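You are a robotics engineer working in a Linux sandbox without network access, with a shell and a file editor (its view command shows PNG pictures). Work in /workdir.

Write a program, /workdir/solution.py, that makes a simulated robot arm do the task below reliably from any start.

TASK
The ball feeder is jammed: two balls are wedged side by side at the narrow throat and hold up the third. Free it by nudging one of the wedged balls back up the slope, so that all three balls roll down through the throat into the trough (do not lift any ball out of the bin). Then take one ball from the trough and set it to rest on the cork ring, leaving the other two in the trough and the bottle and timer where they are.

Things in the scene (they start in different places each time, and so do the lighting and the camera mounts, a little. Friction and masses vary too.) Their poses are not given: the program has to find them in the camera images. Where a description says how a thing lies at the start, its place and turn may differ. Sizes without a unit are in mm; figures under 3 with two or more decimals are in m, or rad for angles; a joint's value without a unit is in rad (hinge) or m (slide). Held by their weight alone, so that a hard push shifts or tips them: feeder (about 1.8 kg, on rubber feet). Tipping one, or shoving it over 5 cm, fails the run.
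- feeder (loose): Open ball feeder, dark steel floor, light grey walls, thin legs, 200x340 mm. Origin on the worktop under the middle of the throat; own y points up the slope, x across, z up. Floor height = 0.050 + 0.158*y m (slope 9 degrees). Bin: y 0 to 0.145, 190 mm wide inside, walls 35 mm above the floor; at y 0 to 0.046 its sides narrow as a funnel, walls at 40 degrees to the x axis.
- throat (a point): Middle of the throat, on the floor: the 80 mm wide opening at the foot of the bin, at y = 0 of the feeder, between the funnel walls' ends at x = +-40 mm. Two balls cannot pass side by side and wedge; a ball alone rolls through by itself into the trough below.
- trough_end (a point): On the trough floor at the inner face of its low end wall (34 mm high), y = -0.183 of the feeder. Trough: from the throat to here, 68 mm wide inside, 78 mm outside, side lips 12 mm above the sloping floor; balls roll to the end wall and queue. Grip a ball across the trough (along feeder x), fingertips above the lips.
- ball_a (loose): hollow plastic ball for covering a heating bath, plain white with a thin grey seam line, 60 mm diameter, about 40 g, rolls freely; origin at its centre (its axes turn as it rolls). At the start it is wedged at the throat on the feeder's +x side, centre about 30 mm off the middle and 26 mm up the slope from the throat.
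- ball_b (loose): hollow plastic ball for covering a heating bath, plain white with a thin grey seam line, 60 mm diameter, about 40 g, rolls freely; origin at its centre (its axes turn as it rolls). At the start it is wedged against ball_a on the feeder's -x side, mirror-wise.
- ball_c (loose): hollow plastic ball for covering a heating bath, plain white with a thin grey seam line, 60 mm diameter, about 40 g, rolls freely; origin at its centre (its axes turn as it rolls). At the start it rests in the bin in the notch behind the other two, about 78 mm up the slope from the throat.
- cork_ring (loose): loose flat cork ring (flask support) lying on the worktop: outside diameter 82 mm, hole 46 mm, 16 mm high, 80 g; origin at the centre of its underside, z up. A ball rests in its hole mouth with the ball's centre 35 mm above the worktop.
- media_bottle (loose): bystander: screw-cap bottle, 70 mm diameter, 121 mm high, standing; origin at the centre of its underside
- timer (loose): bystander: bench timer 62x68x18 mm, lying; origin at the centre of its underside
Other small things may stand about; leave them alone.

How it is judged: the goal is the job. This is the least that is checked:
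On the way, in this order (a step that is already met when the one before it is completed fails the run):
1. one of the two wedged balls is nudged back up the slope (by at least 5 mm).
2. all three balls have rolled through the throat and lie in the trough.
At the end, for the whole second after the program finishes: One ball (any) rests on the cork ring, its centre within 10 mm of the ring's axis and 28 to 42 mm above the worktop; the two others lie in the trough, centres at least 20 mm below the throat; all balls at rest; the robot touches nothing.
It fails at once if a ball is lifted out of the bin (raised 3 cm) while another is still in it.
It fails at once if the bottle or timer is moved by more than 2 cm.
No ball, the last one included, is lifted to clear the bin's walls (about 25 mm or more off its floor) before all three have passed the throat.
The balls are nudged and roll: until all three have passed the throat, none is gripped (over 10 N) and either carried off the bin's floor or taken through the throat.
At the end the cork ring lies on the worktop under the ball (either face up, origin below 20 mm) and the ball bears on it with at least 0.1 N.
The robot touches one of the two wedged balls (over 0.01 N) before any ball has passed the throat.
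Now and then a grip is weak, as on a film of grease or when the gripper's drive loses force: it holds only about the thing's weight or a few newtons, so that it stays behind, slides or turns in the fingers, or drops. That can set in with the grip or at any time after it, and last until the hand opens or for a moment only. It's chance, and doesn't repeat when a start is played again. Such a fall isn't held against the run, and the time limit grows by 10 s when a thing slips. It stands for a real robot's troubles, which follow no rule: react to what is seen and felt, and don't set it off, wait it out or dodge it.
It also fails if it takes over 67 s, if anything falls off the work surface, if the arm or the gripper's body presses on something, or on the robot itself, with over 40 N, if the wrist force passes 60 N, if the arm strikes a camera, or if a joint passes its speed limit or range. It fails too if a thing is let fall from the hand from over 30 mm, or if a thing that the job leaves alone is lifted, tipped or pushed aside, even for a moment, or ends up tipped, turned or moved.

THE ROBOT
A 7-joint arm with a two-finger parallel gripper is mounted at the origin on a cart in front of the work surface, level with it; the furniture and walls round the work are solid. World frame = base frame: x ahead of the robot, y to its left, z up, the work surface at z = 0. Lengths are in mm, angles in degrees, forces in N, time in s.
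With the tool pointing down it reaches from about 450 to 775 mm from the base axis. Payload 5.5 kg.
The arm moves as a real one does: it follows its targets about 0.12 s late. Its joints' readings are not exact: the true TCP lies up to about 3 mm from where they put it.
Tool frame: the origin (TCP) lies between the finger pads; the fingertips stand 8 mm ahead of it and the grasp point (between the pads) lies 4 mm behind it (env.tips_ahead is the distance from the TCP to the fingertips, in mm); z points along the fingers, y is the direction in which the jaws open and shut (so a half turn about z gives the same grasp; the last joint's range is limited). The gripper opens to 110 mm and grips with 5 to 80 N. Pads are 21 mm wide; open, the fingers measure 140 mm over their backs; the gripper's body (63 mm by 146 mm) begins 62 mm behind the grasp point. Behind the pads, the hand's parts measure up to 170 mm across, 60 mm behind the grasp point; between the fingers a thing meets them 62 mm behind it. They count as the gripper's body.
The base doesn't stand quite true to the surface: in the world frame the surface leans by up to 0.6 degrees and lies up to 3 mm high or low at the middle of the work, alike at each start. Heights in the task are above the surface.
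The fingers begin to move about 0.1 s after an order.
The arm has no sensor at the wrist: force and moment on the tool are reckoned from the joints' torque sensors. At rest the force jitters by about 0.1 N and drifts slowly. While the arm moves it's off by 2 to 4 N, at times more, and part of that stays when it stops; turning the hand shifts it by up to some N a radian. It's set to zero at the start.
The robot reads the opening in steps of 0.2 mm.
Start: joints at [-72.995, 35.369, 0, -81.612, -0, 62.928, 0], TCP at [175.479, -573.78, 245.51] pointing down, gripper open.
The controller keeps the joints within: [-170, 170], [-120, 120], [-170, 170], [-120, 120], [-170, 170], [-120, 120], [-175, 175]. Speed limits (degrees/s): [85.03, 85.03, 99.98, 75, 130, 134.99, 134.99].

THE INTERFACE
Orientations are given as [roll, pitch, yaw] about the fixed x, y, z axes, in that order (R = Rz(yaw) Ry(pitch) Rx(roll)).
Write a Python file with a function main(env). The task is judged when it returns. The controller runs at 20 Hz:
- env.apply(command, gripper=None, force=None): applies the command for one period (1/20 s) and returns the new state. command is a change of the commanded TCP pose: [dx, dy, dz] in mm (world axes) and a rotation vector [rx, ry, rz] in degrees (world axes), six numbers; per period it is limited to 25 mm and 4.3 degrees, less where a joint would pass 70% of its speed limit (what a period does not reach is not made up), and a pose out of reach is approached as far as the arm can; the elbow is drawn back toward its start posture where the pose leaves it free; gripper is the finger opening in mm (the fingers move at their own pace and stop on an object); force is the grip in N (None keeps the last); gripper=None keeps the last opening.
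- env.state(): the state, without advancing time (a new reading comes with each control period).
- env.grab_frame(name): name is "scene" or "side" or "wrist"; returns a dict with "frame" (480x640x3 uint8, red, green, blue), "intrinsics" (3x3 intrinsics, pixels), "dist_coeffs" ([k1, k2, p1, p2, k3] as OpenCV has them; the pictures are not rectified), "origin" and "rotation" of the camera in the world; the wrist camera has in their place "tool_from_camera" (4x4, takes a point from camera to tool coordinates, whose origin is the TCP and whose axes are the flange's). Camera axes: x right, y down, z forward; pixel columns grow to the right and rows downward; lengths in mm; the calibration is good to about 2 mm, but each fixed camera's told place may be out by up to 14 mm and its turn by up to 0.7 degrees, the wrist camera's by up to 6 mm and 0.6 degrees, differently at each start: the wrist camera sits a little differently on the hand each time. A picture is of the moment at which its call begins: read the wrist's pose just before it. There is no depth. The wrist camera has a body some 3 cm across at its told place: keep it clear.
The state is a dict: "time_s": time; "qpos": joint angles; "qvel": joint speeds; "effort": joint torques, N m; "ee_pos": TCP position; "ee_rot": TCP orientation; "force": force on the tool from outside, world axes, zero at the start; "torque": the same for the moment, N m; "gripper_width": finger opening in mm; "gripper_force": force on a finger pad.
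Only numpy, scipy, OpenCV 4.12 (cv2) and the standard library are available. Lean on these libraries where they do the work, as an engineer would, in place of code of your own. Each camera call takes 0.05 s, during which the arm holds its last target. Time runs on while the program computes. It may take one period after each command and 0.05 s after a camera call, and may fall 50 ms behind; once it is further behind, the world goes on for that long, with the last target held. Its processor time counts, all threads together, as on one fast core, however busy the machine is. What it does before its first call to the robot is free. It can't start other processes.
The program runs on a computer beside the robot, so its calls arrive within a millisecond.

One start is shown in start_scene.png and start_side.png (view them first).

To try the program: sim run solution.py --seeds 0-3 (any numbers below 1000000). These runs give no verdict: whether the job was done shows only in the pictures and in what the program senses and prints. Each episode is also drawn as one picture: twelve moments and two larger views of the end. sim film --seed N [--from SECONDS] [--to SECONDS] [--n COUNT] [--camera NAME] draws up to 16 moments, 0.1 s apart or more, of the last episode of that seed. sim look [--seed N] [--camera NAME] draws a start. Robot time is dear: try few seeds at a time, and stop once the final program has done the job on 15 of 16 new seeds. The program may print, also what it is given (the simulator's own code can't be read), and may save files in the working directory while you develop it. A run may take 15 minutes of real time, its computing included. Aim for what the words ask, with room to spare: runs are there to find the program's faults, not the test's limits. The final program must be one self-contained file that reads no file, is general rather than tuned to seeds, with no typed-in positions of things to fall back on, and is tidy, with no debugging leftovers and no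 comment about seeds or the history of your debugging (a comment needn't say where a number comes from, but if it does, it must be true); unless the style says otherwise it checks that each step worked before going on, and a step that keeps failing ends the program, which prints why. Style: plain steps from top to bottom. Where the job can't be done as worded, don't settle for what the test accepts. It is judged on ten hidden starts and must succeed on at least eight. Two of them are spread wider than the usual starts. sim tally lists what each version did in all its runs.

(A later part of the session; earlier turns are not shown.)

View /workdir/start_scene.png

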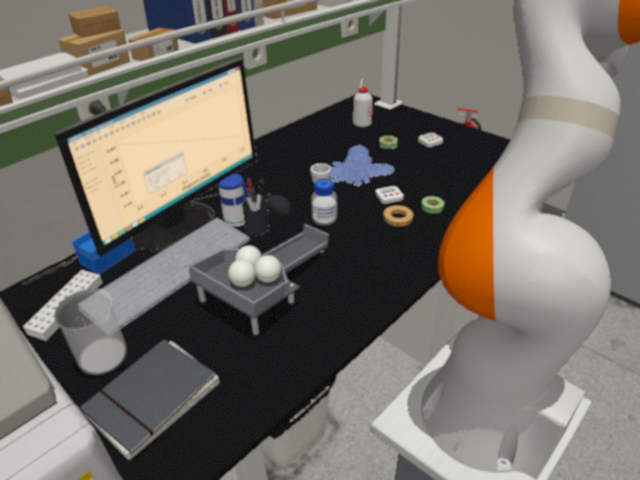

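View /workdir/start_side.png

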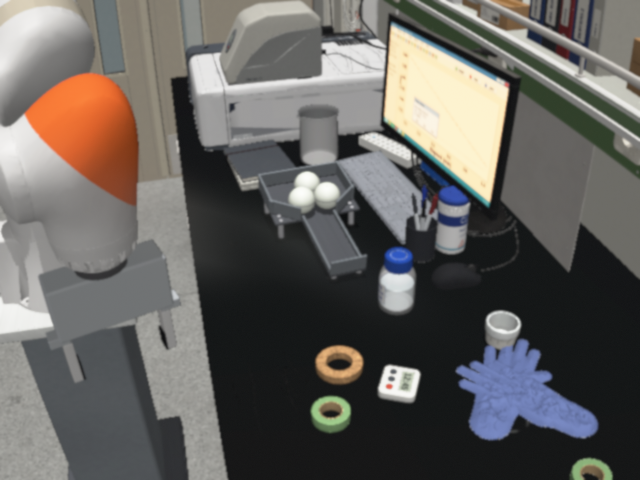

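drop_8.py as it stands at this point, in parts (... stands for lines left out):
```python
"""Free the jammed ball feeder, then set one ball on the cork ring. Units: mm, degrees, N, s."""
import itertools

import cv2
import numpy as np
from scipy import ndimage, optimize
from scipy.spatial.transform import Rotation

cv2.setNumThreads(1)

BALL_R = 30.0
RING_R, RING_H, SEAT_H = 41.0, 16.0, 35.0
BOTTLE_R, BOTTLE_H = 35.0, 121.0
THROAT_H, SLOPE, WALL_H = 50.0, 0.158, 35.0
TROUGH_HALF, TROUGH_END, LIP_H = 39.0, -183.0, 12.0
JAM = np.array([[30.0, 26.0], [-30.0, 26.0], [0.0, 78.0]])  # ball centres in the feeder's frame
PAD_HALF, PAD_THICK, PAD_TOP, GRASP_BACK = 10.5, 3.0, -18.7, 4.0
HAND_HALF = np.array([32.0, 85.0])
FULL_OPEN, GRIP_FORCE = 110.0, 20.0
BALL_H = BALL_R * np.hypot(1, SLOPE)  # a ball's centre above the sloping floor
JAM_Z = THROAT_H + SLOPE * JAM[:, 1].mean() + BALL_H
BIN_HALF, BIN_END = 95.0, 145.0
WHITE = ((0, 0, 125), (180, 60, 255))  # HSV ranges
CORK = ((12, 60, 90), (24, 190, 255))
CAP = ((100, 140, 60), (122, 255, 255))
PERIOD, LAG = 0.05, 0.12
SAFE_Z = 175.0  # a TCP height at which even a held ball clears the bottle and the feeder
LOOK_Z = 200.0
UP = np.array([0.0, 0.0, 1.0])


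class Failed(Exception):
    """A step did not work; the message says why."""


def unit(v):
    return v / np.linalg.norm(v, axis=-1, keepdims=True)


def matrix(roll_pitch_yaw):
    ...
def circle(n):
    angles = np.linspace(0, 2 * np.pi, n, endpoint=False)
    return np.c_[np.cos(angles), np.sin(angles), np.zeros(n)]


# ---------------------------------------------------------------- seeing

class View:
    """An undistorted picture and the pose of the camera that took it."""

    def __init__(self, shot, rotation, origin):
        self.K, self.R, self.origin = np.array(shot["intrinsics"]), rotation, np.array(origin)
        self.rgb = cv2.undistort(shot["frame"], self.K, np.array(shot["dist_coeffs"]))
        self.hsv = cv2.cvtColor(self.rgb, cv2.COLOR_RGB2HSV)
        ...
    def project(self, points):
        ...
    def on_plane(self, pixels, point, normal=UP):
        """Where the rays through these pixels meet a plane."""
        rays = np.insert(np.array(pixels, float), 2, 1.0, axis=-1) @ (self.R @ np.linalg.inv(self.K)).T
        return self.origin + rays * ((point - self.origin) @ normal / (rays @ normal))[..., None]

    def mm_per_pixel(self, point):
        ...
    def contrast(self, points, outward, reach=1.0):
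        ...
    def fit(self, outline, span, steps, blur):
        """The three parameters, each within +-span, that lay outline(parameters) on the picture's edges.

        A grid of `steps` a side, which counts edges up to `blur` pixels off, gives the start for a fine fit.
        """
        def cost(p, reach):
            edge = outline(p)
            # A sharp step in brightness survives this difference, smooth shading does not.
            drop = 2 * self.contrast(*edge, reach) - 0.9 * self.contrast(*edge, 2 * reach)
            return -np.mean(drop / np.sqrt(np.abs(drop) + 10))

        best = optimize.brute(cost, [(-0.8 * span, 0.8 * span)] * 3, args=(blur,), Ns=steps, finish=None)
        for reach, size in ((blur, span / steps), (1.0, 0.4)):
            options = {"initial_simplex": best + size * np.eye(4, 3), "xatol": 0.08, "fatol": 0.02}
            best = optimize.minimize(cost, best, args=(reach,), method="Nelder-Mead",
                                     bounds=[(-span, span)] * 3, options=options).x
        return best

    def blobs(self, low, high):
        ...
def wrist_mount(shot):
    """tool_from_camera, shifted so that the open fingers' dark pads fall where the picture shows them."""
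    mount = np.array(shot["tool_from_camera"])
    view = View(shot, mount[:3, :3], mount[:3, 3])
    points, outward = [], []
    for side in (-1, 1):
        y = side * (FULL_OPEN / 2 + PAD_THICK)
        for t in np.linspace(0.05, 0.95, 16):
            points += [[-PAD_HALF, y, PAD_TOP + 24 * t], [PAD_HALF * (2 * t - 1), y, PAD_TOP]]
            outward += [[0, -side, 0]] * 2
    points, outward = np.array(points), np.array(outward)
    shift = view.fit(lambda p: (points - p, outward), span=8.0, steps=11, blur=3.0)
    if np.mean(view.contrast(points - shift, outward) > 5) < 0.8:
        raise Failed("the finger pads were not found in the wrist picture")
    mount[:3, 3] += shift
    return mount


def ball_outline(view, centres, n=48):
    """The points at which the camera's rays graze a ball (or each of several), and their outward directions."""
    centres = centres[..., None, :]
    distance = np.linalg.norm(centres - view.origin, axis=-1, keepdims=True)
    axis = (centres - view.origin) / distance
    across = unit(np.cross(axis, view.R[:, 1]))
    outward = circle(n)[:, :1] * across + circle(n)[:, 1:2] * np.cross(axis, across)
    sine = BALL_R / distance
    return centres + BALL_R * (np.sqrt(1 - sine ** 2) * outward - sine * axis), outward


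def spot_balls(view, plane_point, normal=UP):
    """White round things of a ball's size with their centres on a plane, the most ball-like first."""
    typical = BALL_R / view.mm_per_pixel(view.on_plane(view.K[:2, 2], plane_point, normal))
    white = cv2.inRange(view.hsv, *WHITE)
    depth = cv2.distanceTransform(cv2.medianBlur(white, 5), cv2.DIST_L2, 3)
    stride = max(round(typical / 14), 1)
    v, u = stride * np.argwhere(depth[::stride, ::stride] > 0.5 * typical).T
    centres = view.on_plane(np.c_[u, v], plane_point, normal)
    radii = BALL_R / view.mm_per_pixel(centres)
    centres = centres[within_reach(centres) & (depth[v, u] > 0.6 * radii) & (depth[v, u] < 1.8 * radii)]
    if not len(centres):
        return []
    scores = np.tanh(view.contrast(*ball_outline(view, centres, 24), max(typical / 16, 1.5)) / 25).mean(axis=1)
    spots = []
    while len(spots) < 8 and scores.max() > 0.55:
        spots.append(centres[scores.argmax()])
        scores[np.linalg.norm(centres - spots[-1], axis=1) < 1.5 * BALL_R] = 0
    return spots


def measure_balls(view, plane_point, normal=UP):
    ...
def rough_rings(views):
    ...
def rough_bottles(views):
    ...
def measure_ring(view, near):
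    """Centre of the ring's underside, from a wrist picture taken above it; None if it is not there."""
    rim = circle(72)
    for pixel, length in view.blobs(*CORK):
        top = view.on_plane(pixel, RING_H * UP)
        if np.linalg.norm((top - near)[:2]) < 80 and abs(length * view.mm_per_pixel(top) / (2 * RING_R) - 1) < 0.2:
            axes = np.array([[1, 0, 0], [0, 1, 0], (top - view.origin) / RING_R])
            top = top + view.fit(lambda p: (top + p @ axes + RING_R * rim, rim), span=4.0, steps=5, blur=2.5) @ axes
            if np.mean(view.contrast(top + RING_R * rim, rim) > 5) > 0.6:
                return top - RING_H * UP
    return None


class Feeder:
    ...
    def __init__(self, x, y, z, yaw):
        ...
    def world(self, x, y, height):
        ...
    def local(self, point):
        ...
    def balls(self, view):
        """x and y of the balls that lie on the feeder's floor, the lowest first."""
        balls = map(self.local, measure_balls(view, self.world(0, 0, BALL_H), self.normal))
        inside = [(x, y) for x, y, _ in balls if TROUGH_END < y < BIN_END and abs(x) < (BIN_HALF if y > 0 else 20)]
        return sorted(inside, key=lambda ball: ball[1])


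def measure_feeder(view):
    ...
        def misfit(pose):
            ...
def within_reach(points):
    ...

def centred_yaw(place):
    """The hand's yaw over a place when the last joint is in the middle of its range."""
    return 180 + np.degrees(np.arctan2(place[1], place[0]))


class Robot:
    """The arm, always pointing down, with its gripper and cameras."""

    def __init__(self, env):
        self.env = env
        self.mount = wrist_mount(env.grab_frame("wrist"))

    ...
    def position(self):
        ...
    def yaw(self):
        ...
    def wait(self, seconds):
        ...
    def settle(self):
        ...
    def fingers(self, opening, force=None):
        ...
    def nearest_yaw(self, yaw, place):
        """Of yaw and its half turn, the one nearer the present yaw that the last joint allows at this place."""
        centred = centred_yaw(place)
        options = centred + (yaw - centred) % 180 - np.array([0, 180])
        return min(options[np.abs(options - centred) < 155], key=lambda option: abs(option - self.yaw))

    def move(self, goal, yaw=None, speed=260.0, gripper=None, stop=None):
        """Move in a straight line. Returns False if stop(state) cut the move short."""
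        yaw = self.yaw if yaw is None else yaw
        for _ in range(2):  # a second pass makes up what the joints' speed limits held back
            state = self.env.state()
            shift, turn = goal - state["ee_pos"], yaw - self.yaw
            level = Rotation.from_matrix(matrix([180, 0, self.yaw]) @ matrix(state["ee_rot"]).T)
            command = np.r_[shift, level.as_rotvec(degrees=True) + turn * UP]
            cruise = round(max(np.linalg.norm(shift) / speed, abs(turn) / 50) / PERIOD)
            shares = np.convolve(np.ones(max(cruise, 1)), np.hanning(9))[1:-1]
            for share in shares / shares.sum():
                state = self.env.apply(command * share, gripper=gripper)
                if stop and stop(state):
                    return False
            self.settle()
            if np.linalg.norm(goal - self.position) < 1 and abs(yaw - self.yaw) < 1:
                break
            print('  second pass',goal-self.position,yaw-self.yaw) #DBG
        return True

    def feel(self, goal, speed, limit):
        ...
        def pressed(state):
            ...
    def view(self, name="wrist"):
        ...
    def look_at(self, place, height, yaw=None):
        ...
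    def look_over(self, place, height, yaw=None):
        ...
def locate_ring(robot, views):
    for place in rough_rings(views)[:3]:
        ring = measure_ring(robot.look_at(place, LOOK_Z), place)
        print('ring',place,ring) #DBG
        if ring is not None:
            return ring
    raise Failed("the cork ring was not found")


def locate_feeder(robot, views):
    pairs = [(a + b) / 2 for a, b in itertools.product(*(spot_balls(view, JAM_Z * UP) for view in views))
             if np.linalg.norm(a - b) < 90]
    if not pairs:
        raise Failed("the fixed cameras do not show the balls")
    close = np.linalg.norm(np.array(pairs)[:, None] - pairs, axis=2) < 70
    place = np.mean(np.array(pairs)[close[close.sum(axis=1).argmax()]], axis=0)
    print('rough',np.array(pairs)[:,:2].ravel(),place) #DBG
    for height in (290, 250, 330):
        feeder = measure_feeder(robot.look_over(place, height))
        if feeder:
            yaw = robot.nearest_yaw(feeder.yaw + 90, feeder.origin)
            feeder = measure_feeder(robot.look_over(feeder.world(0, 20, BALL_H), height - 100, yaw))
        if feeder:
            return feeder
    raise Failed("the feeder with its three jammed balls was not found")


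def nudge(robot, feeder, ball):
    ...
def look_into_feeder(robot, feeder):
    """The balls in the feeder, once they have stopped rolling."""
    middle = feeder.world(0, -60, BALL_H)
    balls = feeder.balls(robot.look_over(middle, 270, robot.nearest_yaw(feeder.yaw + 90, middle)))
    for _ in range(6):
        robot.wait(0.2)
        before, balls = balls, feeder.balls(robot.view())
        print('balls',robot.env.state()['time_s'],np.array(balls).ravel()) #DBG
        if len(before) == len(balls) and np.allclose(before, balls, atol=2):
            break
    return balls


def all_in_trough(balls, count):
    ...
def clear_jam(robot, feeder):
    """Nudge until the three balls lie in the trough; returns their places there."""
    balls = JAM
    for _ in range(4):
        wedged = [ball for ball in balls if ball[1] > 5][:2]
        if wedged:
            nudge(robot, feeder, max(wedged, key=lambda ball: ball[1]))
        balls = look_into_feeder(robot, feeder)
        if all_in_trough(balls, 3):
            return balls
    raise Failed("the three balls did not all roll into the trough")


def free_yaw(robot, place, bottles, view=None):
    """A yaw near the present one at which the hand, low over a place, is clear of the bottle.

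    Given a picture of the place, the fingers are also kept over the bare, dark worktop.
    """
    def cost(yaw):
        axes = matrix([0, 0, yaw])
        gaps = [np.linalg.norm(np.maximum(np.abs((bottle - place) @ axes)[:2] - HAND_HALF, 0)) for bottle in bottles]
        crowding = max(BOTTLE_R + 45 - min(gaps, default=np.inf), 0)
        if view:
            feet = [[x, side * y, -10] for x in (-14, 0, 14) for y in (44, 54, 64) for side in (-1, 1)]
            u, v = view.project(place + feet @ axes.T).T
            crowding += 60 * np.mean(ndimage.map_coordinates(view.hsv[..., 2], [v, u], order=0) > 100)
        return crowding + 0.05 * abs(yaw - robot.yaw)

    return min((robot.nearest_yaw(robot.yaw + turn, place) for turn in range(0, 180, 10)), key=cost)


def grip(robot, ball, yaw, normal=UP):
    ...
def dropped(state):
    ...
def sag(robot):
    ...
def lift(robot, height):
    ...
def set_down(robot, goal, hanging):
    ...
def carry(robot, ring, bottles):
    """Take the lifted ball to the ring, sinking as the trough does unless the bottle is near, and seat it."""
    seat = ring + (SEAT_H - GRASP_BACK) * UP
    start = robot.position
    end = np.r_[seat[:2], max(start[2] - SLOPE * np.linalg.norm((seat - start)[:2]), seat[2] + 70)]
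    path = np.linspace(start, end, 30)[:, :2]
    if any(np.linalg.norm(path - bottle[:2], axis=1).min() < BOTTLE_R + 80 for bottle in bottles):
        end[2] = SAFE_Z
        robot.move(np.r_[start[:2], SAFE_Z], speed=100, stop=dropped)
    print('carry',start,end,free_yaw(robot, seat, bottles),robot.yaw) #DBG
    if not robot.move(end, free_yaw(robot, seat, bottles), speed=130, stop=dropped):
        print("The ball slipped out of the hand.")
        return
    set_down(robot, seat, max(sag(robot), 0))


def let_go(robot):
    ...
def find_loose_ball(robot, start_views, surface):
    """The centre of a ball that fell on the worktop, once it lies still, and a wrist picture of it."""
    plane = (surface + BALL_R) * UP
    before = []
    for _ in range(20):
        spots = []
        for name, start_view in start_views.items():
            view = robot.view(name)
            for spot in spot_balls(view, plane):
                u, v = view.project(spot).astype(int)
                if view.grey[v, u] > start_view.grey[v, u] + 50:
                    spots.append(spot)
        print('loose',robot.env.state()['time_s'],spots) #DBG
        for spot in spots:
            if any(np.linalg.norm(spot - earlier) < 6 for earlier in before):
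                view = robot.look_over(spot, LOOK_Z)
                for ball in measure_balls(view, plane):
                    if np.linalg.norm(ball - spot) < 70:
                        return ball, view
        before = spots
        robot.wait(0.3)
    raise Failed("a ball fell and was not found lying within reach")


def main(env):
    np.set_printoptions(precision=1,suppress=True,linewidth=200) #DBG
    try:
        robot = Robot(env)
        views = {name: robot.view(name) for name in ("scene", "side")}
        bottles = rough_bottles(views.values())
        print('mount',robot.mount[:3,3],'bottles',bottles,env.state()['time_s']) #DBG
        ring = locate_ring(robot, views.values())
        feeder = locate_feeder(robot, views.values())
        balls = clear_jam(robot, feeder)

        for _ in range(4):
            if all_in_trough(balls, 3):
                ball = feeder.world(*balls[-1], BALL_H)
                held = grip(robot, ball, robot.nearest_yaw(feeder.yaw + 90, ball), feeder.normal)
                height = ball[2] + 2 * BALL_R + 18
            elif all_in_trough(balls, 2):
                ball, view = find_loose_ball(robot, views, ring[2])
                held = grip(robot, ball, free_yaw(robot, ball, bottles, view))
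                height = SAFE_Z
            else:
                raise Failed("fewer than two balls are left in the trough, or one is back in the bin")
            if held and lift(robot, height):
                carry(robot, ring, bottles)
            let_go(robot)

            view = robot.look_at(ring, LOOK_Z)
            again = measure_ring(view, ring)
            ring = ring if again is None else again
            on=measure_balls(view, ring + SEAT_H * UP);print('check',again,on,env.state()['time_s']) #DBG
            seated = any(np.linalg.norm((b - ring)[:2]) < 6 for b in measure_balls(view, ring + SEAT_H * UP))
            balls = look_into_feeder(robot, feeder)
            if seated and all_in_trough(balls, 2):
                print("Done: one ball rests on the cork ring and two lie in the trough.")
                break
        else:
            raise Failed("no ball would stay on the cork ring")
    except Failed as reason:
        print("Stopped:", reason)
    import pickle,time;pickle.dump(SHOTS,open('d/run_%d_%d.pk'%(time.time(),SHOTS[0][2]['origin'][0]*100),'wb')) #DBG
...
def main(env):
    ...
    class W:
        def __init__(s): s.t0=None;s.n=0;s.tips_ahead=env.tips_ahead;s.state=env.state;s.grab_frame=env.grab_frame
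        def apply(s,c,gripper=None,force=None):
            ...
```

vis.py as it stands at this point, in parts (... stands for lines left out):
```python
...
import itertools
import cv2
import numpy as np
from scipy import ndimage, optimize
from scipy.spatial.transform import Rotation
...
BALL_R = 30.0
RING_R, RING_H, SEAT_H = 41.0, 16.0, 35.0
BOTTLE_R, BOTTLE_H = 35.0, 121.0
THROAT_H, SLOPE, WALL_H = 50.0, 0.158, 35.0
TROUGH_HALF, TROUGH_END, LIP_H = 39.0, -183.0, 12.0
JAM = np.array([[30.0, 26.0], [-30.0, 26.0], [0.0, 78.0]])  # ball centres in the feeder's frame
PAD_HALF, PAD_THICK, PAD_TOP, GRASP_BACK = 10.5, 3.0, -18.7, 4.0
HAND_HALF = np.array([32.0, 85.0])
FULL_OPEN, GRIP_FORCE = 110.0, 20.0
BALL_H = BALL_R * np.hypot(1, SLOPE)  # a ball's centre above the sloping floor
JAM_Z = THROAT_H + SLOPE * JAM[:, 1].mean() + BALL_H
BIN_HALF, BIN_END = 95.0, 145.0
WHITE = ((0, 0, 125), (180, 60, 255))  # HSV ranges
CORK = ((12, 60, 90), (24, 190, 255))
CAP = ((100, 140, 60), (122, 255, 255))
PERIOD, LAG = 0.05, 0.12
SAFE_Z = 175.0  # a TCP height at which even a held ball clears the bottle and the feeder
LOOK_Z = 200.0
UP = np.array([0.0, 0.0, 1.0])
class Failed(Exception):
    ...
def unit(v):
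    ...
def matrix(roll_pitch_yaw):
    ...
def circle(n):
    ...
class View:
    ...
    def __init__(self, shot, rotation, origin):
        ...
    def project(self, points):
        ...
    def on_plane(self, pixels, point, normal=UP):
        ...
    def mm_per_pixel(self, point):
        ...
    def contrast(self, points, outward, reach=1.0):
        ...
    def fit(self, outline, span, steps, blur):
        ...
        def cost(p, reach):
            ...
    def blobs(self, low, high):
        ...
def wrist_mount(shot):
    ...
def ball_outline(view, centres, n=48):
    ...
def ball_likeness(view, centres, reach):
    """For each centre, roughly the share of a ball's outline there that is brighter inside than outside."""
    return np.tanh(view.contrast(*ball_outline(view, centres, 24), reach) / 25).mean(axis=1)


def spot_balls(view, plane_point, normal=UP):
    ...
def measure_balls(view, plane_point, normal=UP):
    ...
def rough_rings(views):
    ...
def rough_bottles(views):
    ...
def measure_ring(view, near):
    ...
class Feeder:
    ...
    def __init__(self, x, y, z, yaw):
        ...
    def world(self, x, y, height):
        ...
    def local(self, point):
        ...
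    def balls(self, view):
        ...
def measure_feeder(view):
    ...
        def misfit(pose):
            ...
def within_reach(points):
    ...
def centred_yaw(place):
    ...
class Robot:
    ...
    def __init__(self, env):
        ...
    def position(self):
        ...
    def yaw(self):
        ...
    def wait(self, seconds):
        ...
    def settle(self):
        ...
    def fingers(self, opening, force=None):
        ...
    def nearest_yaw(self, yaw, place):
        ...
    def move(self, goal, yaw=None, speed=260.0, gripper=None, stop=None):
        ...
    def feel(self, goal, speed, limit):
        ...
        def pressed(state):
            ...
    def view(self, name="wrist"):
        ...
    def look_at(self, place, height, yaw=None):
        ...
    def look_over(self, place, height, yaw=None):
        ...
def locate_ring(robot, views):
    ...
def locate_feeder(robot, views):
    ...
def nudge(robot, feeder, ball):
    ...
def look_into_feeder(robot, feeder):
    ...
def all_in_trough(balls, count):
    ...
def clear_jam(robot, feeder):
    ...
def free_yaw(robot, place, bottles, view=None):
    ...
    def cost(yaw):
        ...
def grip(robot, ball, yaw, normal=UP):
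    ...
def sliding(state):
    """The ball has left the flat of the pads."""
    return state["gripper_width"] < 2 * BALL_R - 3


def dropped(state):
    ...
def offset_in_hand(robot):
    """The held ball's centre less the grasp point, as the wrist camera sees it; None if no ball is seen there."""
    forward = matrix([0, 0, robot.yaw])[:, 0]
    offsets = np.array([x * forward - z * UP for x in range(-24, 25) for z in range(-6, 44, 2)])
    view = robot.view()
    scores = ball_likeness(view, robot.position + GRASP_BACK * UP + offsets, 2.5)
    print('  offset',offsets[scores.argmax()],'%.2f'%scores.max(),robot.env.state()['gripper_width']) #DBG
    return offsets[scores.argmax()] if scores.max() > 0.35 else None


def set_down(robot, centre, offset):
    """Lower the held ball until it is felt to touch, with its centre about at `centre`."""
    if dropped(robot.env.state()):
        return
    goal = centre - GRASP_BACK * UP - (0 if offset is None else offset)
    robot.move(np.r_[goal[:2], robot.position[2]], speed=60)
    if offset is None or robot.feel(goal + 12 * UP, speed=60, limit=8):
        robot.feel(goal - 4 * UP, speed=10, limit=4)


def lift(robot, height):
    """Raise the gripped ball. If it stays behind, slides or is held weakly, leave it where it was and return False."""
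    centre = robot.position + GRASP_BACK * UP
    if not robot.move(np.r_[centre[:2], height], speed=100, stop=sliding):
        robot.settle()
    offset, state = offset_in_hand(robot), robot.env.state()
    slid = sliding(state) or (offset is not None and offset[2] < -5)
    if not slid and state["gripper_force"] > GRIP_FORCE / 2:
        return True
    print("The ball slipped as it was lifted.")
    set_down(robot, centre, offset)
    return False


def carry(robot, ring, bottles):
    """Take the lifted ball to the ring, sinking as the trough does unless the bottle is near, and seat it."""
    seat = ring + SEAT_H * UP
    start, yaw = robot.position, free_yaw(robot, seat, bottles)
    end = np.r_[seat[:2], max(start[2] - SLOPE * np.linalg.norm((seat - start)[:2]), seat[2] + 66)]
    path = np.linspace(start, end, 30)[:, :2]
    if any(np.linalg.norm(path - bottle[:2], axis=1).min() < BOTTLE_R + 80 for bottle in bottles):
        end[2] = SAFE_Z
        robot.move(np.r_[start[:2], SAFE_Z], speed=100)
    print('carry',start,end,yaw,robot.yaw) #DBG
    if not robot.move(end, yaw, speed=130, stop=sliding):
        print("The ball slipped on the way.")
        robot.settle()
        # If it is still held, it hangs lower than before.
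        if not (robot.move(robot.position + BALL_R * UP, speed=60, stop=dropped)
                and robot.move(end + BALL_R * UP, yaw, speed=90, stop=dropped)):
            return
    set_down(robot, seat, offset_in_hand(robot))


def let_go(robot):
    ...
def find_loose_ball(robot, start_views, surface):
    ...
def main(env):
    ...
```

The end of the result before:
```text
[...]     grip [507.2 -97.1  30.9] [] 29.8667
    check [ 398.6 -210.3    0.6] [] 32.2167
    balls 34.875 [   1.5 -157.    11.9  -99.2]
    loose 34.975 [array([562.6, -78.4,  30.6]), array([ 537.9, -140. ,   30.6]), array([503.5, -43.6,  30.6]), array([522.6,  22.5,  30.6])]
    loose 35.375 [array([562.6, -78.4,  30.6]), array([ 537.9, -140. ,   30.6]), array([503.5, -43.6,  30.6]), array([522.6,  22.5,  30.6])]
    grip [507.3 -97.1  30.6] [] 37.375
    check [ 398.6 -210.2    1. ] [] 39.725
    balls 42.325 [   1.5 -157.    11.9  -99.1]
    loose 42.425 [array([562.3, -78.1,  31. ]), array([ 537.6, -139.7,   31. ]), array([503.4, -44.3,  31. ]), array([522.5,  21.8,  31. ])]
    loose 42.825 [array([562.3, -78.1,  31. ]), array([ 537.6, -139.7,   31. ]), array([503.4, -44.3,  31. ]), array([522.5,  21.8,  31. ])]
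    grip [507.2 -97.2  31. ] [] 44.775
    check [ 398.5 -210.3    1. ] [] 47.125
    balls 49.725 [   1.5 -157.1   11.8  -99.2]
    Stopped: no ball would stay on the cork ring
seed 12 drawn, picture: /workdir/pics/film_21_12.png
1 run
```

```bash
cd /workdir; sim film --seed 12 --from 21.8 --to 26.3 --n 16 --camera side
```

View /workdir/pics/film_21_12.png

```text
picture: /workdir/pics/part_3_12.png
```

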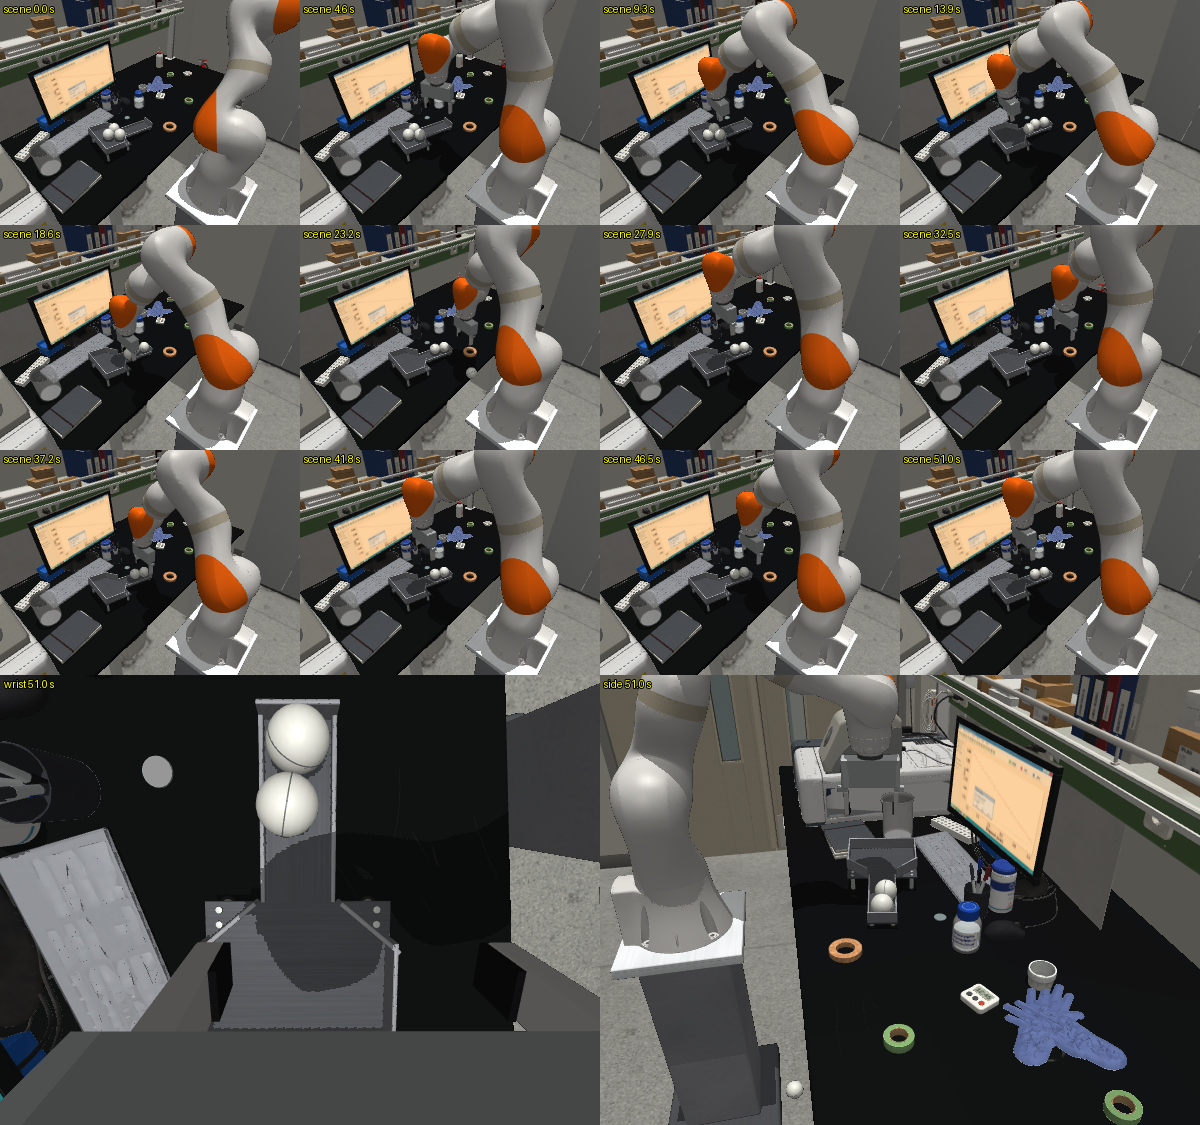

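```bash
cd /workdir; cat > solution.py <<'E'
"""Free the jammed ball feeder, then set one ball on the cork ring.

The fixed cameras give rough places and the wrist camera exact ones. Units: mm, degrees, N, s.
"""
import itertools

import cv2
import numpy as np
from scipy import ndimage, optimize
from scipy.spatial.transform import Rotation

cv2.setNumThreads(1)
UP = np.array([0.0, 0.0, 1.0])

# The things
BALL_R = 30.0
RING_R, RING_H, SEAT_H = 41.0, 16.0, 35.0
BOTTLE_R, BOTTLE_H = 35.0, 121.0
THROAT_H, SLOPE = 50.0, 0.158
BIN_HALF, BIN_END, WALL_H = 95.0, 145.0, 35.0
TROUGH_HALF, TROUGH_END, LIP_H = 39.0, -183.0, 12.0
BALL_H = BALL_R * np.hypot(1, SLOPE)  # a ball's centre above the sloping floor
JAM = np.array([[30.0, 26.0], [-30.0, 26.0], [0.0, 78.0]])  # the jammed balls in the feeder's frame
JAM_Z = THROAT_H + SLOPE * JAM[:, 1].mean() + BALL_H

# Their colours, as HSV ranges
WHITE = ((0, 0, 125), (180, 60, 255))
CORK = ((12, 60, 90), (24, 190, 255))
BLUE = ((100, 140, 60), (122, 255, 255))

# The robot
PERIOD, LAG = 0.05, 0.12
PAD_HALF, PAD_THICK, PAD_TOP, GRASP_BACK = 10.5, 3.0, -18.7, 4.0
HAND_HALF = np.array([32.0, 85.0])  # the gripper's body along tool x and y
FULL_OPEN, CLEAR_OF_BALL, GRIP_FORCE = 110.0, 88.0, 20.0
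SAFE_Z = 175.0  # a TCP height at which even a held ball clears the bottle and the feeder
LOOK_Z = 200.0


class Failed(Exception):
    """A step did not work; the message says why."""


def unit(v):
    return v / np.linalg.norm(v, axis=-1, keepdims=True)


def matrix(roll_pitch_yaw):
    return Rotation.from_euler("xyz", roll_pitch_yaw, degrees=True).as_matrix()


def circle(n):
    angles = np.linspace(0, 2 * np.pi, n, endpoint=False)
    return np.c_[np.cos(angles), np.sin(angles), np.zeros(n)]


def flat_distance(a, b):
    return np.linalg.norm((a - b)[..., :2], axis=-1)


def in_work_area(points):
    radius = flat_distance(points, 0)
    return (points[..., 0] > 0) & (radius > 330) & (radius < 830)


# ---------------------------------------------------------------- seeing

class View:
    """An undistorted picture and the pose of the camera that took it."""

    def __init__(self, shot, rotation, origin):
        self.K, self.R, self.origin = np.array(shot["intrinsics"]), rotation, np.array(origin)
        rgb = cv2.undistort(shot["frame"], self.K, np.array(shot["dist_coeffs"]))
        self.hsv = cv2.cvtColor(rgb, cv2.COLOR_RGB2HSV)
        # The darkest channel makes white stand out from bright colours as well.
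        self.grey = cv2.GaussianBlur(rgb.min(axis=2).astype(np.float32), (0, 0), 0.7)

    def project(self, points):
        p = (points - self.origin) @ self.R @ self.K.T
        return p[..., :2] / p[..., 2:]

    def on_plane(self, pixels, point, normal=UP):
        """Where the rays through these pixels meet a plane."""
        rays = np.insert(np.array(pixels, float), 2, 1.0, axis=-1) @ (self.R @ np.linalg.inv(self.K)).T
        return self.origin + rays * ((point - self.origin) @ normal / (rays @ normal))[..., None]

    def mm_per_pixel(self, points):
        return (points - self.origin) @ self.R[:, 2] / self.K[0, 0]

    def brightness(self, pixels):
        return ndimage.map_coordinates(self.grey, [pixels[..., 1], pixels[..., 0]], order=1, mode="nearest")

    def contrast(self, points, outward, reach=1.0):
        """The drop in brightness across an outline, taken `reach` pixels to each side of each of its points."""
        pixels = self.project(points)
        step = reach * unit(self.project(points + 0.1 * outward) - pixels)
        return self.brightness(pixels - step) - self.brightness(pixels + step)

    def fit(self, outline, span, steps, blur):
        """The three parameters, each within +-span, that lay outline(parameters) on the picture's edges.

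        A grid of `steps` a side, which counts edges up to `blur` pixels off, gives the start for a fine fit.
        """
        def cost(p, reach):
            edge = outline(p)
            # A sharp step in brightness survives this difference, smooth shading does not.
            drop = 2 * self.contrast(*edge, reach) - 0.9 * self.contrast(*edge, 2 * reach)
            return -np.mean(drop / np.sqrt(np.abs(drop) + 10))

        best = optimize.brute(cost, [(-0.8 * span, 0.8 * span)] * 3, args=(blur,), Ns=steps, finish=None)
        for reach, size in ((blur, span / steps), (1.0, 0.4)):
            options = {"initial_simplex": best + size * np.eye(4, 3), "xatol": 0.08, "fatol": 0.02}
            best = optimize.minimize(cost, best, args=(reach,), method="Nelder-Mead",
                                     bounds=[(-span, span)] * 3, options=options).x
        return best

    def patches(self, colour, z):
        """Place and length of every patch of a colour in the work area, taking it to lie at height z."""
        mask = cv2.morphologyEx(cv2.inRange(self.hsv, *colour), cv2.MORPH_CLOSE, np.ones((3, 3), np.uint8))
        found = []
        for contour in cv2.findContours(mask, cv2.RETR_EXTERNAL, cv2.CHAIN_APPROX_SIMPLE)[0]:
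            pixel, size, _ = cv2.minAreaRect(contour)
            if min(size) > 7:
                place = self.on_plane(pixel, z * UP)
                if in_work_area(place):
                    found.append((place, max(size) * self.mm_per_pixel(place)))
        return found


def wrist_mount(shot):
    """tool_from_camera, shifted so that the open fingers' dark pads fall where the picture shows them."""
    mount = np.array(shot["tool_from_camera"])
    view = View(shot, mount[:3, :3], mount[:3, 3])
    points, outward = [], []
    for side, t in itertools.product((-1, 1), np.linspace(0.05, 0.95, 16)):
        y = side * (FULL_OPEN / 2 + PAD_THICK)
        points += [[-PAD_HALF, y, PAD_TOP + 24 * t], [PAD_HALF * (2 * t - 1), y, PAD_TOP]]
        outward += [[0, -side, 0]] * 2
    points, outward = np.array(points), np.array(outward)
    shift = view.fit(lambda p: (points - p, outward), span=8.0, steps=11, blur=3.0)
    if np.mean(view.contrast(points - shift, outward) > 5) < 0.7:
        raise Failed("the finger pads were not found in the wrist picture")
    mount[:3, 3] += shift
    return mount


def ball_outline(view, centres, n=48):
    """The points at which the camera's rays graze a ball (or each of several), and their outward directions."""
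    centres = centres[..., None, :]
    distance = np.linalg.norm(centres - view.origin, axis=-1, keepdims=True)
    axis = (centres - view.origin) / distance
    across = unit(np.cross(axis, view.R[:, 1]))
    ring = circle(n)
    outward = ring[:, :1] * across + ring[:, 1:2] * np.cross(axis, across)
    sine = BALL_R / distance
    return centres + BALL_R * (np.sqrt(1 - sine ** 2) * outward - sine * axis), outward


def ball_likeness(view, centres, reach):
    """For each centre, roughly the share of a ball's outline there that is brighter inside than outside."""
    return np.tanh(view.contrast(*ball_outline(view, centres, 24), reach) / 25).mean(axis=1)


def spot_balls(view, plane_point, normal=UP):
    """White round things of a ball's size with their centres on a plane, the most ball-like first."""
    typical = BALL_R / view.mm_per_pixel(view.on_plane(view.K[:2, 2], plane_point, normal))
    depth = cv2.distanceTransform(cv2.medianBlur(cv2.inRange(view.hsv, *WHITE), 5), cv2.DIST_L2, 3)
    stride = max(round(typical / 14), 1)
    v, u = stride * np.argwhere(depth[::stride, ::stride] > 0.5 * typical).T
    centres = view.on_plane(np.c_[u, v], plane_point, normal)
    radii = BALL_R / view.mm_per_pixel(centres)
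    centres = centres[in_work_area(centres) & (depth[v, u] > 0.6 * radii) & (depth[v, u] < 2.5 * radii)]
    if not len(centres):
        return []
    scores = ball_likeness(view, centres, max(typical / 16, 1.5))
    spots = []
    while len(spots) < 12 and scores.max() > 0.55:
        spots.append(centres[scores.argmax()])
        scores[np.linalg.norm(centres - spots[-1], axis=1) < 1.5 * BALL_R] = 0
    return spots


def measure_balls(view, plane_point, normal=UP):
    """Exact centres of the balls that a wrist picture shows on a plane."""
    balls = []
    for spot in spot_balls(view, plane_point, normal):
        axes = np.array([view.R[:, 0], view.R[:, 1], 0.7 * (spot - view.origin) / BALL_R])
        centre = spot + view.fit(lambda p: ball_outline(view, spot + p @ axes), span=2.5, steps=3, blur=1.7) @ axes
        if np.mean(view.contrast(*ball_outline(view, centre), 1.5) > 5) > 0.7:
            balls.append(view.on_plane(view.project(centre), plane_point, normal))
    return balls


def measure_ring(view, near):
    """Centre of the ring's underside, from a wrist picture taken above it; None if it is not there."""
    rim = circle(72)
    for top, length in view.patches(CORK, RING_H):
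        if flat_distance(top, near) < 80 and abs(length / (2 * RING_R) - 1) < 0.2:
            axes = np.array([[1, 0, 0], [0, 1, 0], (top - view.origin) / RING_R])
            shift = view.fit(lambda p: (top + p @ axes + RING_R * rim, rim), span=4.0, steps=5, blur=2.5) @ axes
            if np.mean(view.contrast(top + shift + RING_R * rim, rim) > 5) > 0.6:
                return top + shift - RING_H * UP
    return None


class Feeder:
    """The feeder's pose. Places on it are given as x, y and the height above its sloping floor."""

    def __init__(self, x, y, z, yaw):
        self.origin, self.yaw, self.R = np.array([x, y, z]), yaw, matrix([0, 0, yaw])
        self.normal = unit(self.R @ [0, -SLOPE, 1])

    def world(self, x, y, height=BALL_H):
        return self.origin + self.R @ [x, y, THROAT_H + SLOPE * y + height]

    def balls(self, view):
        """x and y of the balls that lie on the feeder's floor, the lowest first."""
        balls = [(ball - self.origin) @ self.R for ball in measure_balls(view, self.world(0, 0), self.normal)]
        inside = [(x, y) for x, y, _ in balls if TROUGH_END < y < BIN_END and abs(x) < (BIN_HALF if y > 0 else 20)]
        return sorted(inside, key=lambda ball: ball[1])


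def measure_feeder(view):
    """The feeder's pose from its three jammed balls, or None. The trough tells which two are at the throat."""
    def misfit(pose, balls):
        feeder = Feeder(*pose)
        return (view.project(np.array([feeder.world(x, y) for x, y in JAM])) - view.project(balls)).ravel()

    sides = list(itertools.product((-1, 1), np.linspace(-100, -25, 12)))
    best, best_score = None, 0.4
    for balls in map(np.array, itertools.permutations(measure_balls(view, JAM_Z * UP), 3)):
        across = balls[0] - balls[1]
        if np.cross(across, balls[2] - balls[1])[2] < 0 or flat_distance(balls, balls[0]).max() > 3 * BALL_R:
            continue
        guess = [*balls[0, :2], 0, np.degrees(np.arctan2(across[1], across[0]))]
        fit = optimize.least_squares(misfit, guess, args=(balls,))
        feeder, scale = Feeder(*fit.x), view.mm_per_pixel(balls[0])
        lips = np.array([feeder.world(side * TROUGH_HALF, y, LIP_H / 2) for side, y in sides])
        outward = np.array([side * feeder.R[:, 0] for side, _ in sides])
        score = np.mean(view.contrast(lips, outward, 7 / scale) > 15) - 0.15 * np.abs(fit.fun).max() * scale
        if score > best_score:
            best, best_score = feeder, score
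    return best


# ---------------------------------------------------------------- moving

def centred_yaw(place):
    """The hand's yaw over a place when the last joint is in the middle of its range."""
    return 180 + np.degrees(np.arctan2(place[1], place[0]))


class Robot:
    """The arm, always pointing down, with its gripper and cameras."""

    def __init__(self, env):
        self.env = env
        self.mount = wrist_mount(env.grab_frame("wrist"))

    @property
    def position(self):
        return np.array(self.env.state()["ee_pos"])

    @property
    def yaw(self):
        centred = centred_yaw(self.position)
        return centred + (self.env.state()["ee_rot"][2] - centred + 180) % 360 - 180

    def nearest_yaw(self, yaw, place):
        """Of yaw and its half turn, the one nearer the present yaw that the last joint allows at this place."""
        centred = centred_yaw(place)
        options = centred + (yaw - centred) % 180 - np.array([0, 180])
        return min(options[np.abs(options - centred) < 155], key=lambda option: abs(option - self.yaw))

    def wait(self, seconds):
        for _ in range(round(seconds / PERIOD)):
            self.env.apply(np.zeros(6))

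    def settle(self):
        self.wait(0.15)
        for _ in range(20):
            if np.abs(self.env.apply(np.zeros(6))["qvel"]).max() < 0.4:
                break

    def fingers(self, opening):
        """Order an opening, wait until the fingers stand still and return the opening they have."""
        widths = [self.env.apply(np.zeros(6), gripper=opening, force=GRIP_FORCE)["gripper_width"]]
        while len(widths) < 60 and (len(widths) < 6 or abs(widths[-1] - widths[-3]) > 0.3):
            widths.append(self.env.apply(np.zeros(6))["gripper_width"])
        return widths[-1]

    def move(self, goal, yaw=None, speed=260.0, gripper=None, stop=None):
        """Move in a straight line. Returns False if stop(state) cut the move short."""
        yaw = self.yaw if yaw is None else yaw
        for _ in range(2):  # a second pass makes up what the joints' speed limits held back
            state = self.env.state()
            shift, turn = goal - state["ee_pos"], yaw - self.yaw
            level = Rotation.from_matrix(matrix([180, 0, self.yaw]) @ matrix(state["ee_rot"]).T)
            command = np.r_[shift, level.as_rotvec(degrees=True) + turn * UP]
            cruise = round(max(np.linalg.norm(shift) / speed, abs(turn) / 50) / PERIOD)
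            shares = np.convolve(np.ones(max(cruise, 1)), np.hanning(9))[1:-1]
            for share in shares / shares.sum():
                state = self.env.apply(command * share, gripper=gripper)
                if stop and stop(state):
                    return False
            self.settle()
            if np.linalg.norm(goal - self.position) < 1 and abs(yaw - self.yaw) < 1:
                break
        return True

    def feel(self, goal, speed, limit, gripper=None):
        """Move, but stop and return False if the force on the hand changes by `limit`."""
        start, before = self.position, np.array(self.env.state()["force"])
        if self.move(goal, speed=speed, gripper=gripper, stop=lambda s: np.linalg.norm(s["force"] - before) > limit):
            return True
        self.env.apply(np.r_[unit(start - goal) * speed * LAG, 0, 0, 0])  # takes back what the arm lags behind
        self.settle()
        return False

    def view(self, name="wrist"):
        state = self.env.state()
        shot = self.env.grab_frame(name)
        if name != "wrist":
            return View(shot, matrix(shot["rotation"]), shot["origin"])
        tool = matrix(state["ee_rot"])
        return View(shot, tool @ self.mount[:3, :3], state["ee_pos"] + tool @ self.mount[:3, 3])

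    def look_at(self, place, height, yaw=None):
        """Take a wrist picture from straight above a place, with the hand open and the TCP at this height."""
        camera = matrix([180, 0, self.yaw if yaw is None else yaw]) @ self.mount[:3, 3]
        self.move(np.r_[place[:2] - camera[:2], height], yaw, gripper=FULL_OPEN)
        return self.view()

    def look_over(self, place, height, yaw=None):
        """Like look_at, but with the place in the middle of the part of the picture that the hand does not hide."""
        forward = matrix([0, 0, self.yaw if yaw is None else yaw])[:, 0]
        return self.look_at(place - 0.12 * (height - self.mount[2, 3] - place[2]) * forward, height, yaw)


# ---------------------------------------------------------------- finding the things

def locate_bottles(views):
    """Every place where a blue patch could be the bottle's cap; the hand keeps clear of them all."""
    return [place for view in views for place, length in view.patches(BLUE, BOTTLE_H - 12) if 35 < length < 80]


def locate_ring(robot, views):
    patches = [patch for view in views for patch in view.patches(CORK, RING_H / 2)]
    for place, length in sorted(patches, key=lambda patch: abs(patch[1] - 2 * RING_R))[:3]:
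        if abs(length - 2 * RING_R) < 30:
            ring = measure_ring(robot.look_at(place, LOOK_Z), place)
            if ring is not None:
                return ring
    raise Failed("the cork ring was not found")


def locate_feeder(robot, views):
    """Go to where both fixed cameras see the most balls together, and measure the feeder from high, then from low."""
    spots = (spot_balls(view, JAM_Z * UP) for view in views)
    pairs = np.array([(a + b) / 2 for a, b in itertools.product(*spots) if flat_distance(a, b) < 90])
    if not len(pairs):
        raise Failed("the fixed cameras do not show the balls")
    close = flat_distance(pairs[:, None], pairs) < 70
    place = pairs[close[close.sum(axis=1).argmax()]].mean(axis=0)
    for height in (290, 260, 330):
        feeder = measure_feeder(robot.look_over(place, height))
        if feeder:
            yaw = robot.nearest_yaw(feeder.yaw + 90, feeder.origin)
            feeder = measure_feeder(robot.look_over(feeder.world(0, 20), height - 100, yaw))
        if feeder:
            return feeder
    raise Failed("the feeder with its three jammed balls was not found")


def look_into_feeder(robot, feeder):
    """The balls in the feeder, once they have stopped rolling."""
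    middle = feeder.world(0, -60)
    balls = feeder.balls(robot.look_over(middle, 270, robot.nearest_yaw(feeder.yaw + 90, middle)))
    for _ in range(6):
        robot.wait(0.2)
        before, balls = balls, feeder.balls(robot.view())
        if len(before) == len(balls) and np.allclose(before, balls, atol=2):
            break
    return balls


def all_in_trough(balls, count):
    return len(balls) == count and all(y < -20 for _, y in balls)


def locate_fallen_ball(robot, start_views, surface, other_balls, bottles):
    """The centre of a ball that fell on the worktop, once it lies still, and a wrist picture of it."""
    plane = (surface + BALL_R) * UP

    def is_other_ball(view, spot, margin):
        return flat_distance(view.on_plane(view.project(other_balls), plane), spot).min() < margin

    before, visited = [], []
    for _ in range(20):
        spots = []
        for name, start_view in start_views.items():
            view = robot.view(name)
            for spot in spot_balls(view, plane):
                pixel = view.project(spot[None])
                if view.brightness(pixel) > start_view.brightness(pixel) + 50 and not is_other_ball(view, spot, 60):
                    spots.append(spot)
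        for spot in spots:
            if any(flat_distance(spot, p) < 6 for p in before) and all(flat_distance(spot, p) > 30 for p in visited):
                visited.append(spot)
                view = robot.look_over(spot, LOOK_Z)
                for ball in measure_balls(view, plane):
                    if (flat_distance(ball, spot) < 70 and not is_other_ball(view, ball, 25)
                            and all(flat_distance(ball, bottle) > 45 for bottle in bottles)):
                        return ball, view
        before = spots
        robot.wait(0.3)
    raise Failed("a ball fell and was not found lying within reach")


# ---------------------------------------------------------------- freeing the jam

def nudge(robot, feeder, x, y):
    """Push the ball at x, y up the slope with the shut fingers, hold it there while the others roll by, let it go.

    The fingertips pass just over the funnel wall, on the ball's outer side, so that the throat stays free.
    """
    side = np.copysign(1, x)
    height = WALL_H + 5 + robot.env.tips_ahead
    start = feeder.world(x + 8 * side, y - BALL_R - PAD_HALF - 6, height)
    end = feeder.world(x + 14 * side, y + 2, height)
    robot.move(start + 35 * UP, gripper=0.0)
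    robot.fingers(0.0)
    if robot.feel(start, speed=50, limit=10):
        robot.feel(end, speed=35, limit=14)
        robot.wait(0.8)
    robot.move(robot.position + 45 * UP, speed=120)


def clear_jam(robot, feeder):
    """Nudge until the three balls lie in the trough; returns their places there."""
    balls = JAM
    for attempt in range(4):
        wedged = [ball for ball in balls if ball[1] > 5][:2]
        if wedged:
            nudge(robot, feeder, *wedged[-(attempt % 2)])
        balls = look_into_feeder(robot, feeder)
        if all_in_trough(balls, 3):
            return balls
        print("The three balls are not in the trough yet.")
    raise Failed("the three balls did not all roll into the trough")


# ---------------------------------------------------------------- moving a ball

def free_yaw(robot, place, bottles, view=None):
    """A yaw near the present one at which the hand, low over a place, is clear of the bottle.

    Given a picture of the place, the fingers are also kept over the bare, dark worktop.
    """
    tips = np.array(list(itertools.product((-14, 0, 14), (-64, -54, -44, 44, 54, 64), [-10])))

    def cost(yaw):
        axes = matrix([0, 0, yaw])
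        gaps = [np.linalg.norm(np.maximum(np.abs((bottle - place) @ axes)[:2] - HAND_HALF, 0)) for bottle in bottles]
        crowding = max(BOTTLE_R + 45 - min(gaps, default=np.inf), 0)
        if view:
            crowding += 60 * np.mean(view.brightness(view.project(place + tips @ axes.T)) > 70)
        return crowding + 0.05 * abs(yaw - robot.yaw)

    return min((robot.nearest_yaw(robot.yaw + turn, place) for turn in range(0, 180, 10)), key=cost)


def sliding(state):
    """The ball has left the flat of the pads."""
    return state["gripper_width"] < 2 * BALL_R - 3


def dropped(state):
    return state["gripper_width"] < BALL_R


def grip(robot, ball, yaw, normal=UP):
    """Close the fingers on the middle of a ball, after a last look from just above it. True if they hold it."""
    robot.move(np.r_[ball[:2], max(ball[2] + 75, BOTTLE_H + 20)], yaw, gripper=FULL_OPEN)
    seen = [b for b in measure_balls(robot.view(), ball, normal) if flat_distance(b, ball) < BALL_R]
    return bool(seen
                and robot.feel(seen[0] + 45 * UP, speed=100, limit=12, gripper=CLEAR_OF_BALL)
                and robot.feel(seen[0] - GRASP_BACK * UP, speed=60, limit=12)
                and abs(robot.fingers(0.0) - 2 * BALL_R) < 3)


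def offset_in_hand(robot):
    """The held ball's centre less the grasp point, as the wrist camera sees it; None if no ball is seen there."""
    forward = matrix([0, 0, robot.yaw])[:, 0]
    offsets = np.array([x * forward - z * UP for x in range(-24, 25) for z in range(-6, 44, 2)])
    scores = ball_likeness(robot.view(), robot.position + GRASP_BACK * UP + offsets, 2.5)
    return offsets[scores.argmax()] if scores.max() > 0.4 else None


def set_down(robot, centre, offset):
    """Lower the held ball until it is felt to touch, with its centre about at `centre`."""
    if dropped(robot.env.state()):
        return
    goal = centre - GRASP_BACK * UP - (0 if offset is None else offset)
    robot.move(np.r_[goal[:2], robot.position[2]], speed=60)
    if offset is None or robot.feel(goal + 12 * UP, speed=60, limit=8):
        robot.feel(goal - 4 * UP, speed=10, limit=4)


def lift(robot, height):
    """Raise the gripped ball. If it stays behind, slides or is held weakly, leave it where it was and return False."""
    centre = robot.position + GRASP_BACK * UP
    if not robot.move(np.r_[centre[:2], height], speed=100, stop=sliding):
        robot.settle()
    offset, state = offset_in_hand(robot), robot.env.state()
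    slid = sliding(state) or (offset is not None and offset[2] < -5)
    if not slid and state["gripper_force"] > GRIP_FORCE / 2:
        return True
    print("The grip was weak as the ball was lifted.")
    set_down(robot, centre, offset)
    return False


def carry(robot, ring, bottles):
    """Take the lifted ball to the ring, sinking as the trough does unless the bottle is near, and seat it."""
    seat = ring + SEAT_H * UP
    start, yaw = robot.position, free_yaw(robot, seat, bottles)
    end = np.r_[seat[:2], max(start[2] - SLOPE * flat_distance(seat, start), seat[2] + 66)]
    if any(flat_distance(np.linspace(start, end, 30), bottle).min() < BOTTLE_R + 80 for bottle in bottles):
        end[2] = SAFE_Z
        robot.move(np.r_[start[:2], SAFE_Z], speed=100)
    if not robot.move(end, yaw, speed=130, stop=sliding):
        print("The ball slipped on the way.")
        robot.settle()
        # If it is still held, it hangs lower than before.
        if not (robot.move(robot.position + BALL_R * UP, speed=60, stop=dropped)
                and robot.move(end + BALL_R * UP, yaw, speed=90, stop=dropped)):
            return
    set_down(robot, seat, offset_in_hand(robot))


def let_go(robot):
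    robot.fingers(CLEAR_OF_BALL)
    robot.move(np.r_[robot.position[:2], max(SAFE_Z, robot.position[2])], speed=200)


def check_ring(robot, ring):
    """Where the ring is now, and whether a ball rests in it."""
    view = robot.look_at(ring, LOOK_Z)
    again = measure_ring(view, ring)
    ring = ring if again is None else again
    return ring, any(flat_distance(ball, ring) < 6 for ball in measure_balls(view, ring + SEAT_H * UP))


# ---------------------------------------------------------------- the job

def do_job(env):
    # 1. Find the things.
    robot = Robot(env)
    views = {name: robot.view(name) for name in ("scene", "side")}
    bottles = locate_bottles(views.values())
    ring = locate_ring(robot, views.values())
    feeder = locate_feeder(robot, views.values())

    # 2. Free the jam.
    balls = clear_jam(robot, feeder)

    for _ in range(4):
        # 3. Grip the trough's uppermost ball, which holds up no other, or else the ball that fell.
        in_feeder = np.array([feeder.world(x, y) for x, y in balls])
        if all_in_trough(balls, 3):
            ball = in_feeder[-1]
            held = grip(robot, ball, robot.nearest_yaw(feeder.yaw + 90, ball), feeder.normal)
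            height = ball[2] + 2 * BALL_R + 18
        elif all_in_trough(balls, 2):
            ball, view = locate_fallen_ball(robot, views, ring[2], in_feeder, bottles)
            held = grip(robot, ball, free_yaw(robot, ball, bottles, view))
            height = SAFE_Z
        else:
            raise Failed("fewer than two balls are seen in the trough, or one is back in the bin")

        # 4. Lift it and set it on the ring.
        lifted = held and lift(robot, height)
        if lifted:
            carry(robot, ring, bottles)
        let_go(robot)

        # 5. Check the ring and the trough.
        ring, seated = check_ring(robot, ring) if lifted else (ring, False)
        balls = look_into_feeder(robot, feeder)
        if seated and all_in_trough(balls, 2):
            return
        print("The job is not done yet.")
    raise Failed("no ball would stay on the cork ring")


def main(env):
    try:
        do_job(env)
        print("Done: one ball rests on the cork ring and two lie in the trough.")
    except Failed as reason:
        print(f"Stopped: {reason}.")
E
cat > t6.py <<'E'
from solution import *
import pickle,glob
np.set_printoptions(precision=1,suppress=True)
def mk(n,s,f,M):
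    if n!='wrist': return View(f,matrix(f['rotation']),f['origin'])
    R=matrix(s['ee_rot']);return View(f,R@M[:3,:3],s['ee_pos']+R@M[:3,3])
for f in sorted(glob.glob('d/run*')+glob.glob('old/run*')):
    D=pickle.load(open(f,'rb'));M=wrist_mount(D[2][2]);V=[mk(*d,M) for d in D[:8]]
    P=sorted([p for v in V[:2] for p in v.patches(CORK,8)],key=lambda p:abs(p[1]-82))
    F=[measure_feeder(v) for v in V[3:5]]
    print(f[-9:-3],[round(p[1]) for p in P],measure_ring(V[2],P[0][0]),[(x.origin,round(float(x.yaw),1)) for x in F],len(locate_bottles(V[:2])))
E
python3 t6.py; for p in "13 3.3"; do set -- $p; (cat solution.py; echo "DELAY=$2"; cat harness.txt) > drop_$1.py; sim run drop_$1.py --seeds $1; done
```

```text
-17247 [83, 84, 46, 37] [ 432.4 -418.7    0.2] [(array([549.4, -42.9,   4.4]), -16.6), (array([550.1, -42.4,   5.3]), -16.6)] 2
-14350 [84, 88, 34] [ 399.4 -209.     1.2] [(array([541.5,  54.8,   5.8]), -11.7), (array([541. ,  54.5,   5.5]), -11.6)] 3
-13871 [82, 83, 35] [ 333.1 -278.9    0.3] [(array([599.9, 101.9,   7.5]), 15.2), (array([599.3, 101.7,   5.9]), 15.1)] 3
-15340 [82, 84, 35] [ 408.1 -237.6    1.1] [(array([611.4, -67.2,   4.8]), 2.4), (array([611. , -67.8,   5.1]), 2.4)] 3
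-16556 [83, 84, 35] [ 615.9 -295.2    0.6] [(array([519.9,  30.9,   5.1]), -14.9), (array([520.2,  31.5,   4.9]), -14.9)] 2
-14775 [83, 86, 35] [ 470.9 -229.3    1.2] [(array([557.3,  73.7,   5.2]), -14.3), (array([557. ,  72.8,   5.9]), -14.4)] 2
-14761 [85, 87, 35] [ 541.8 -352.     0.7] [(array([534.3, -11.8,   4.7]), -8.2), (array([534.1, -11.7,   4.5]), -8.3)] 3
-17441 [83, 85, 35] [ 630.3 -318.3    0.7] [(array([440.8,  80.5,   5. ]), -9.6), (array([441.4,  79.8,   5.4]), -9.5)] 2
-13870 [83, 86, 34] [ 374.1 -231.4    0.7] [(array([523.8,  23.9,   3.9]), -4.5), (array([523.7,  23.1,   4.9]), -4.4)] 2
-16859 [84, 86, 35] [ 568.5 -392.6    0.2] [(array([479.2, -19.9,   4.4]), 8.9), (array([479.6, -19.7,   4.1]), 9.1)] 2
-17161 [83, 86, 44, 37] [ 379.8 -317.7    0.9] [(array([503.3, -84.4,   5.5]), -12.2), (array([502.5, -84.7,   4.8]), -12.3)] 2
-16669 [84, 85, 33] [ 527.4 -395.1    0.6] [(array([488.5, -23.1,   2. ]), 9.1), (array([488.3, -22.6,   3.7]), 9.0)] 2
-17247 [83, 84, 46, 37] [ 432.4 -418.8   -0.3] [(array([549.4, -42.9,   4.6]), -16.6), (array([550.1, -42.5,   5.3]), -16.6)] 2
seed 13: ran (53.43 s, 0.98 s of it while the program computed)
  peaks (forces smoothed over 0.04 s; joint_speed as a share of its limit): {'wrist_N': 7.81, 'joint_speed': 0.39}
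  printed:
    FORCED DROP 23.3167 [ 546.01679561 -177.11773764  128.25403074]
    The ball slipped on the way.
    The job is not done yet.
    Done: one ball rests on the cork ring and two lie in the trough.
seed 13 drawn, picture: /workdir/pics/film_22_13.png
1 run
```

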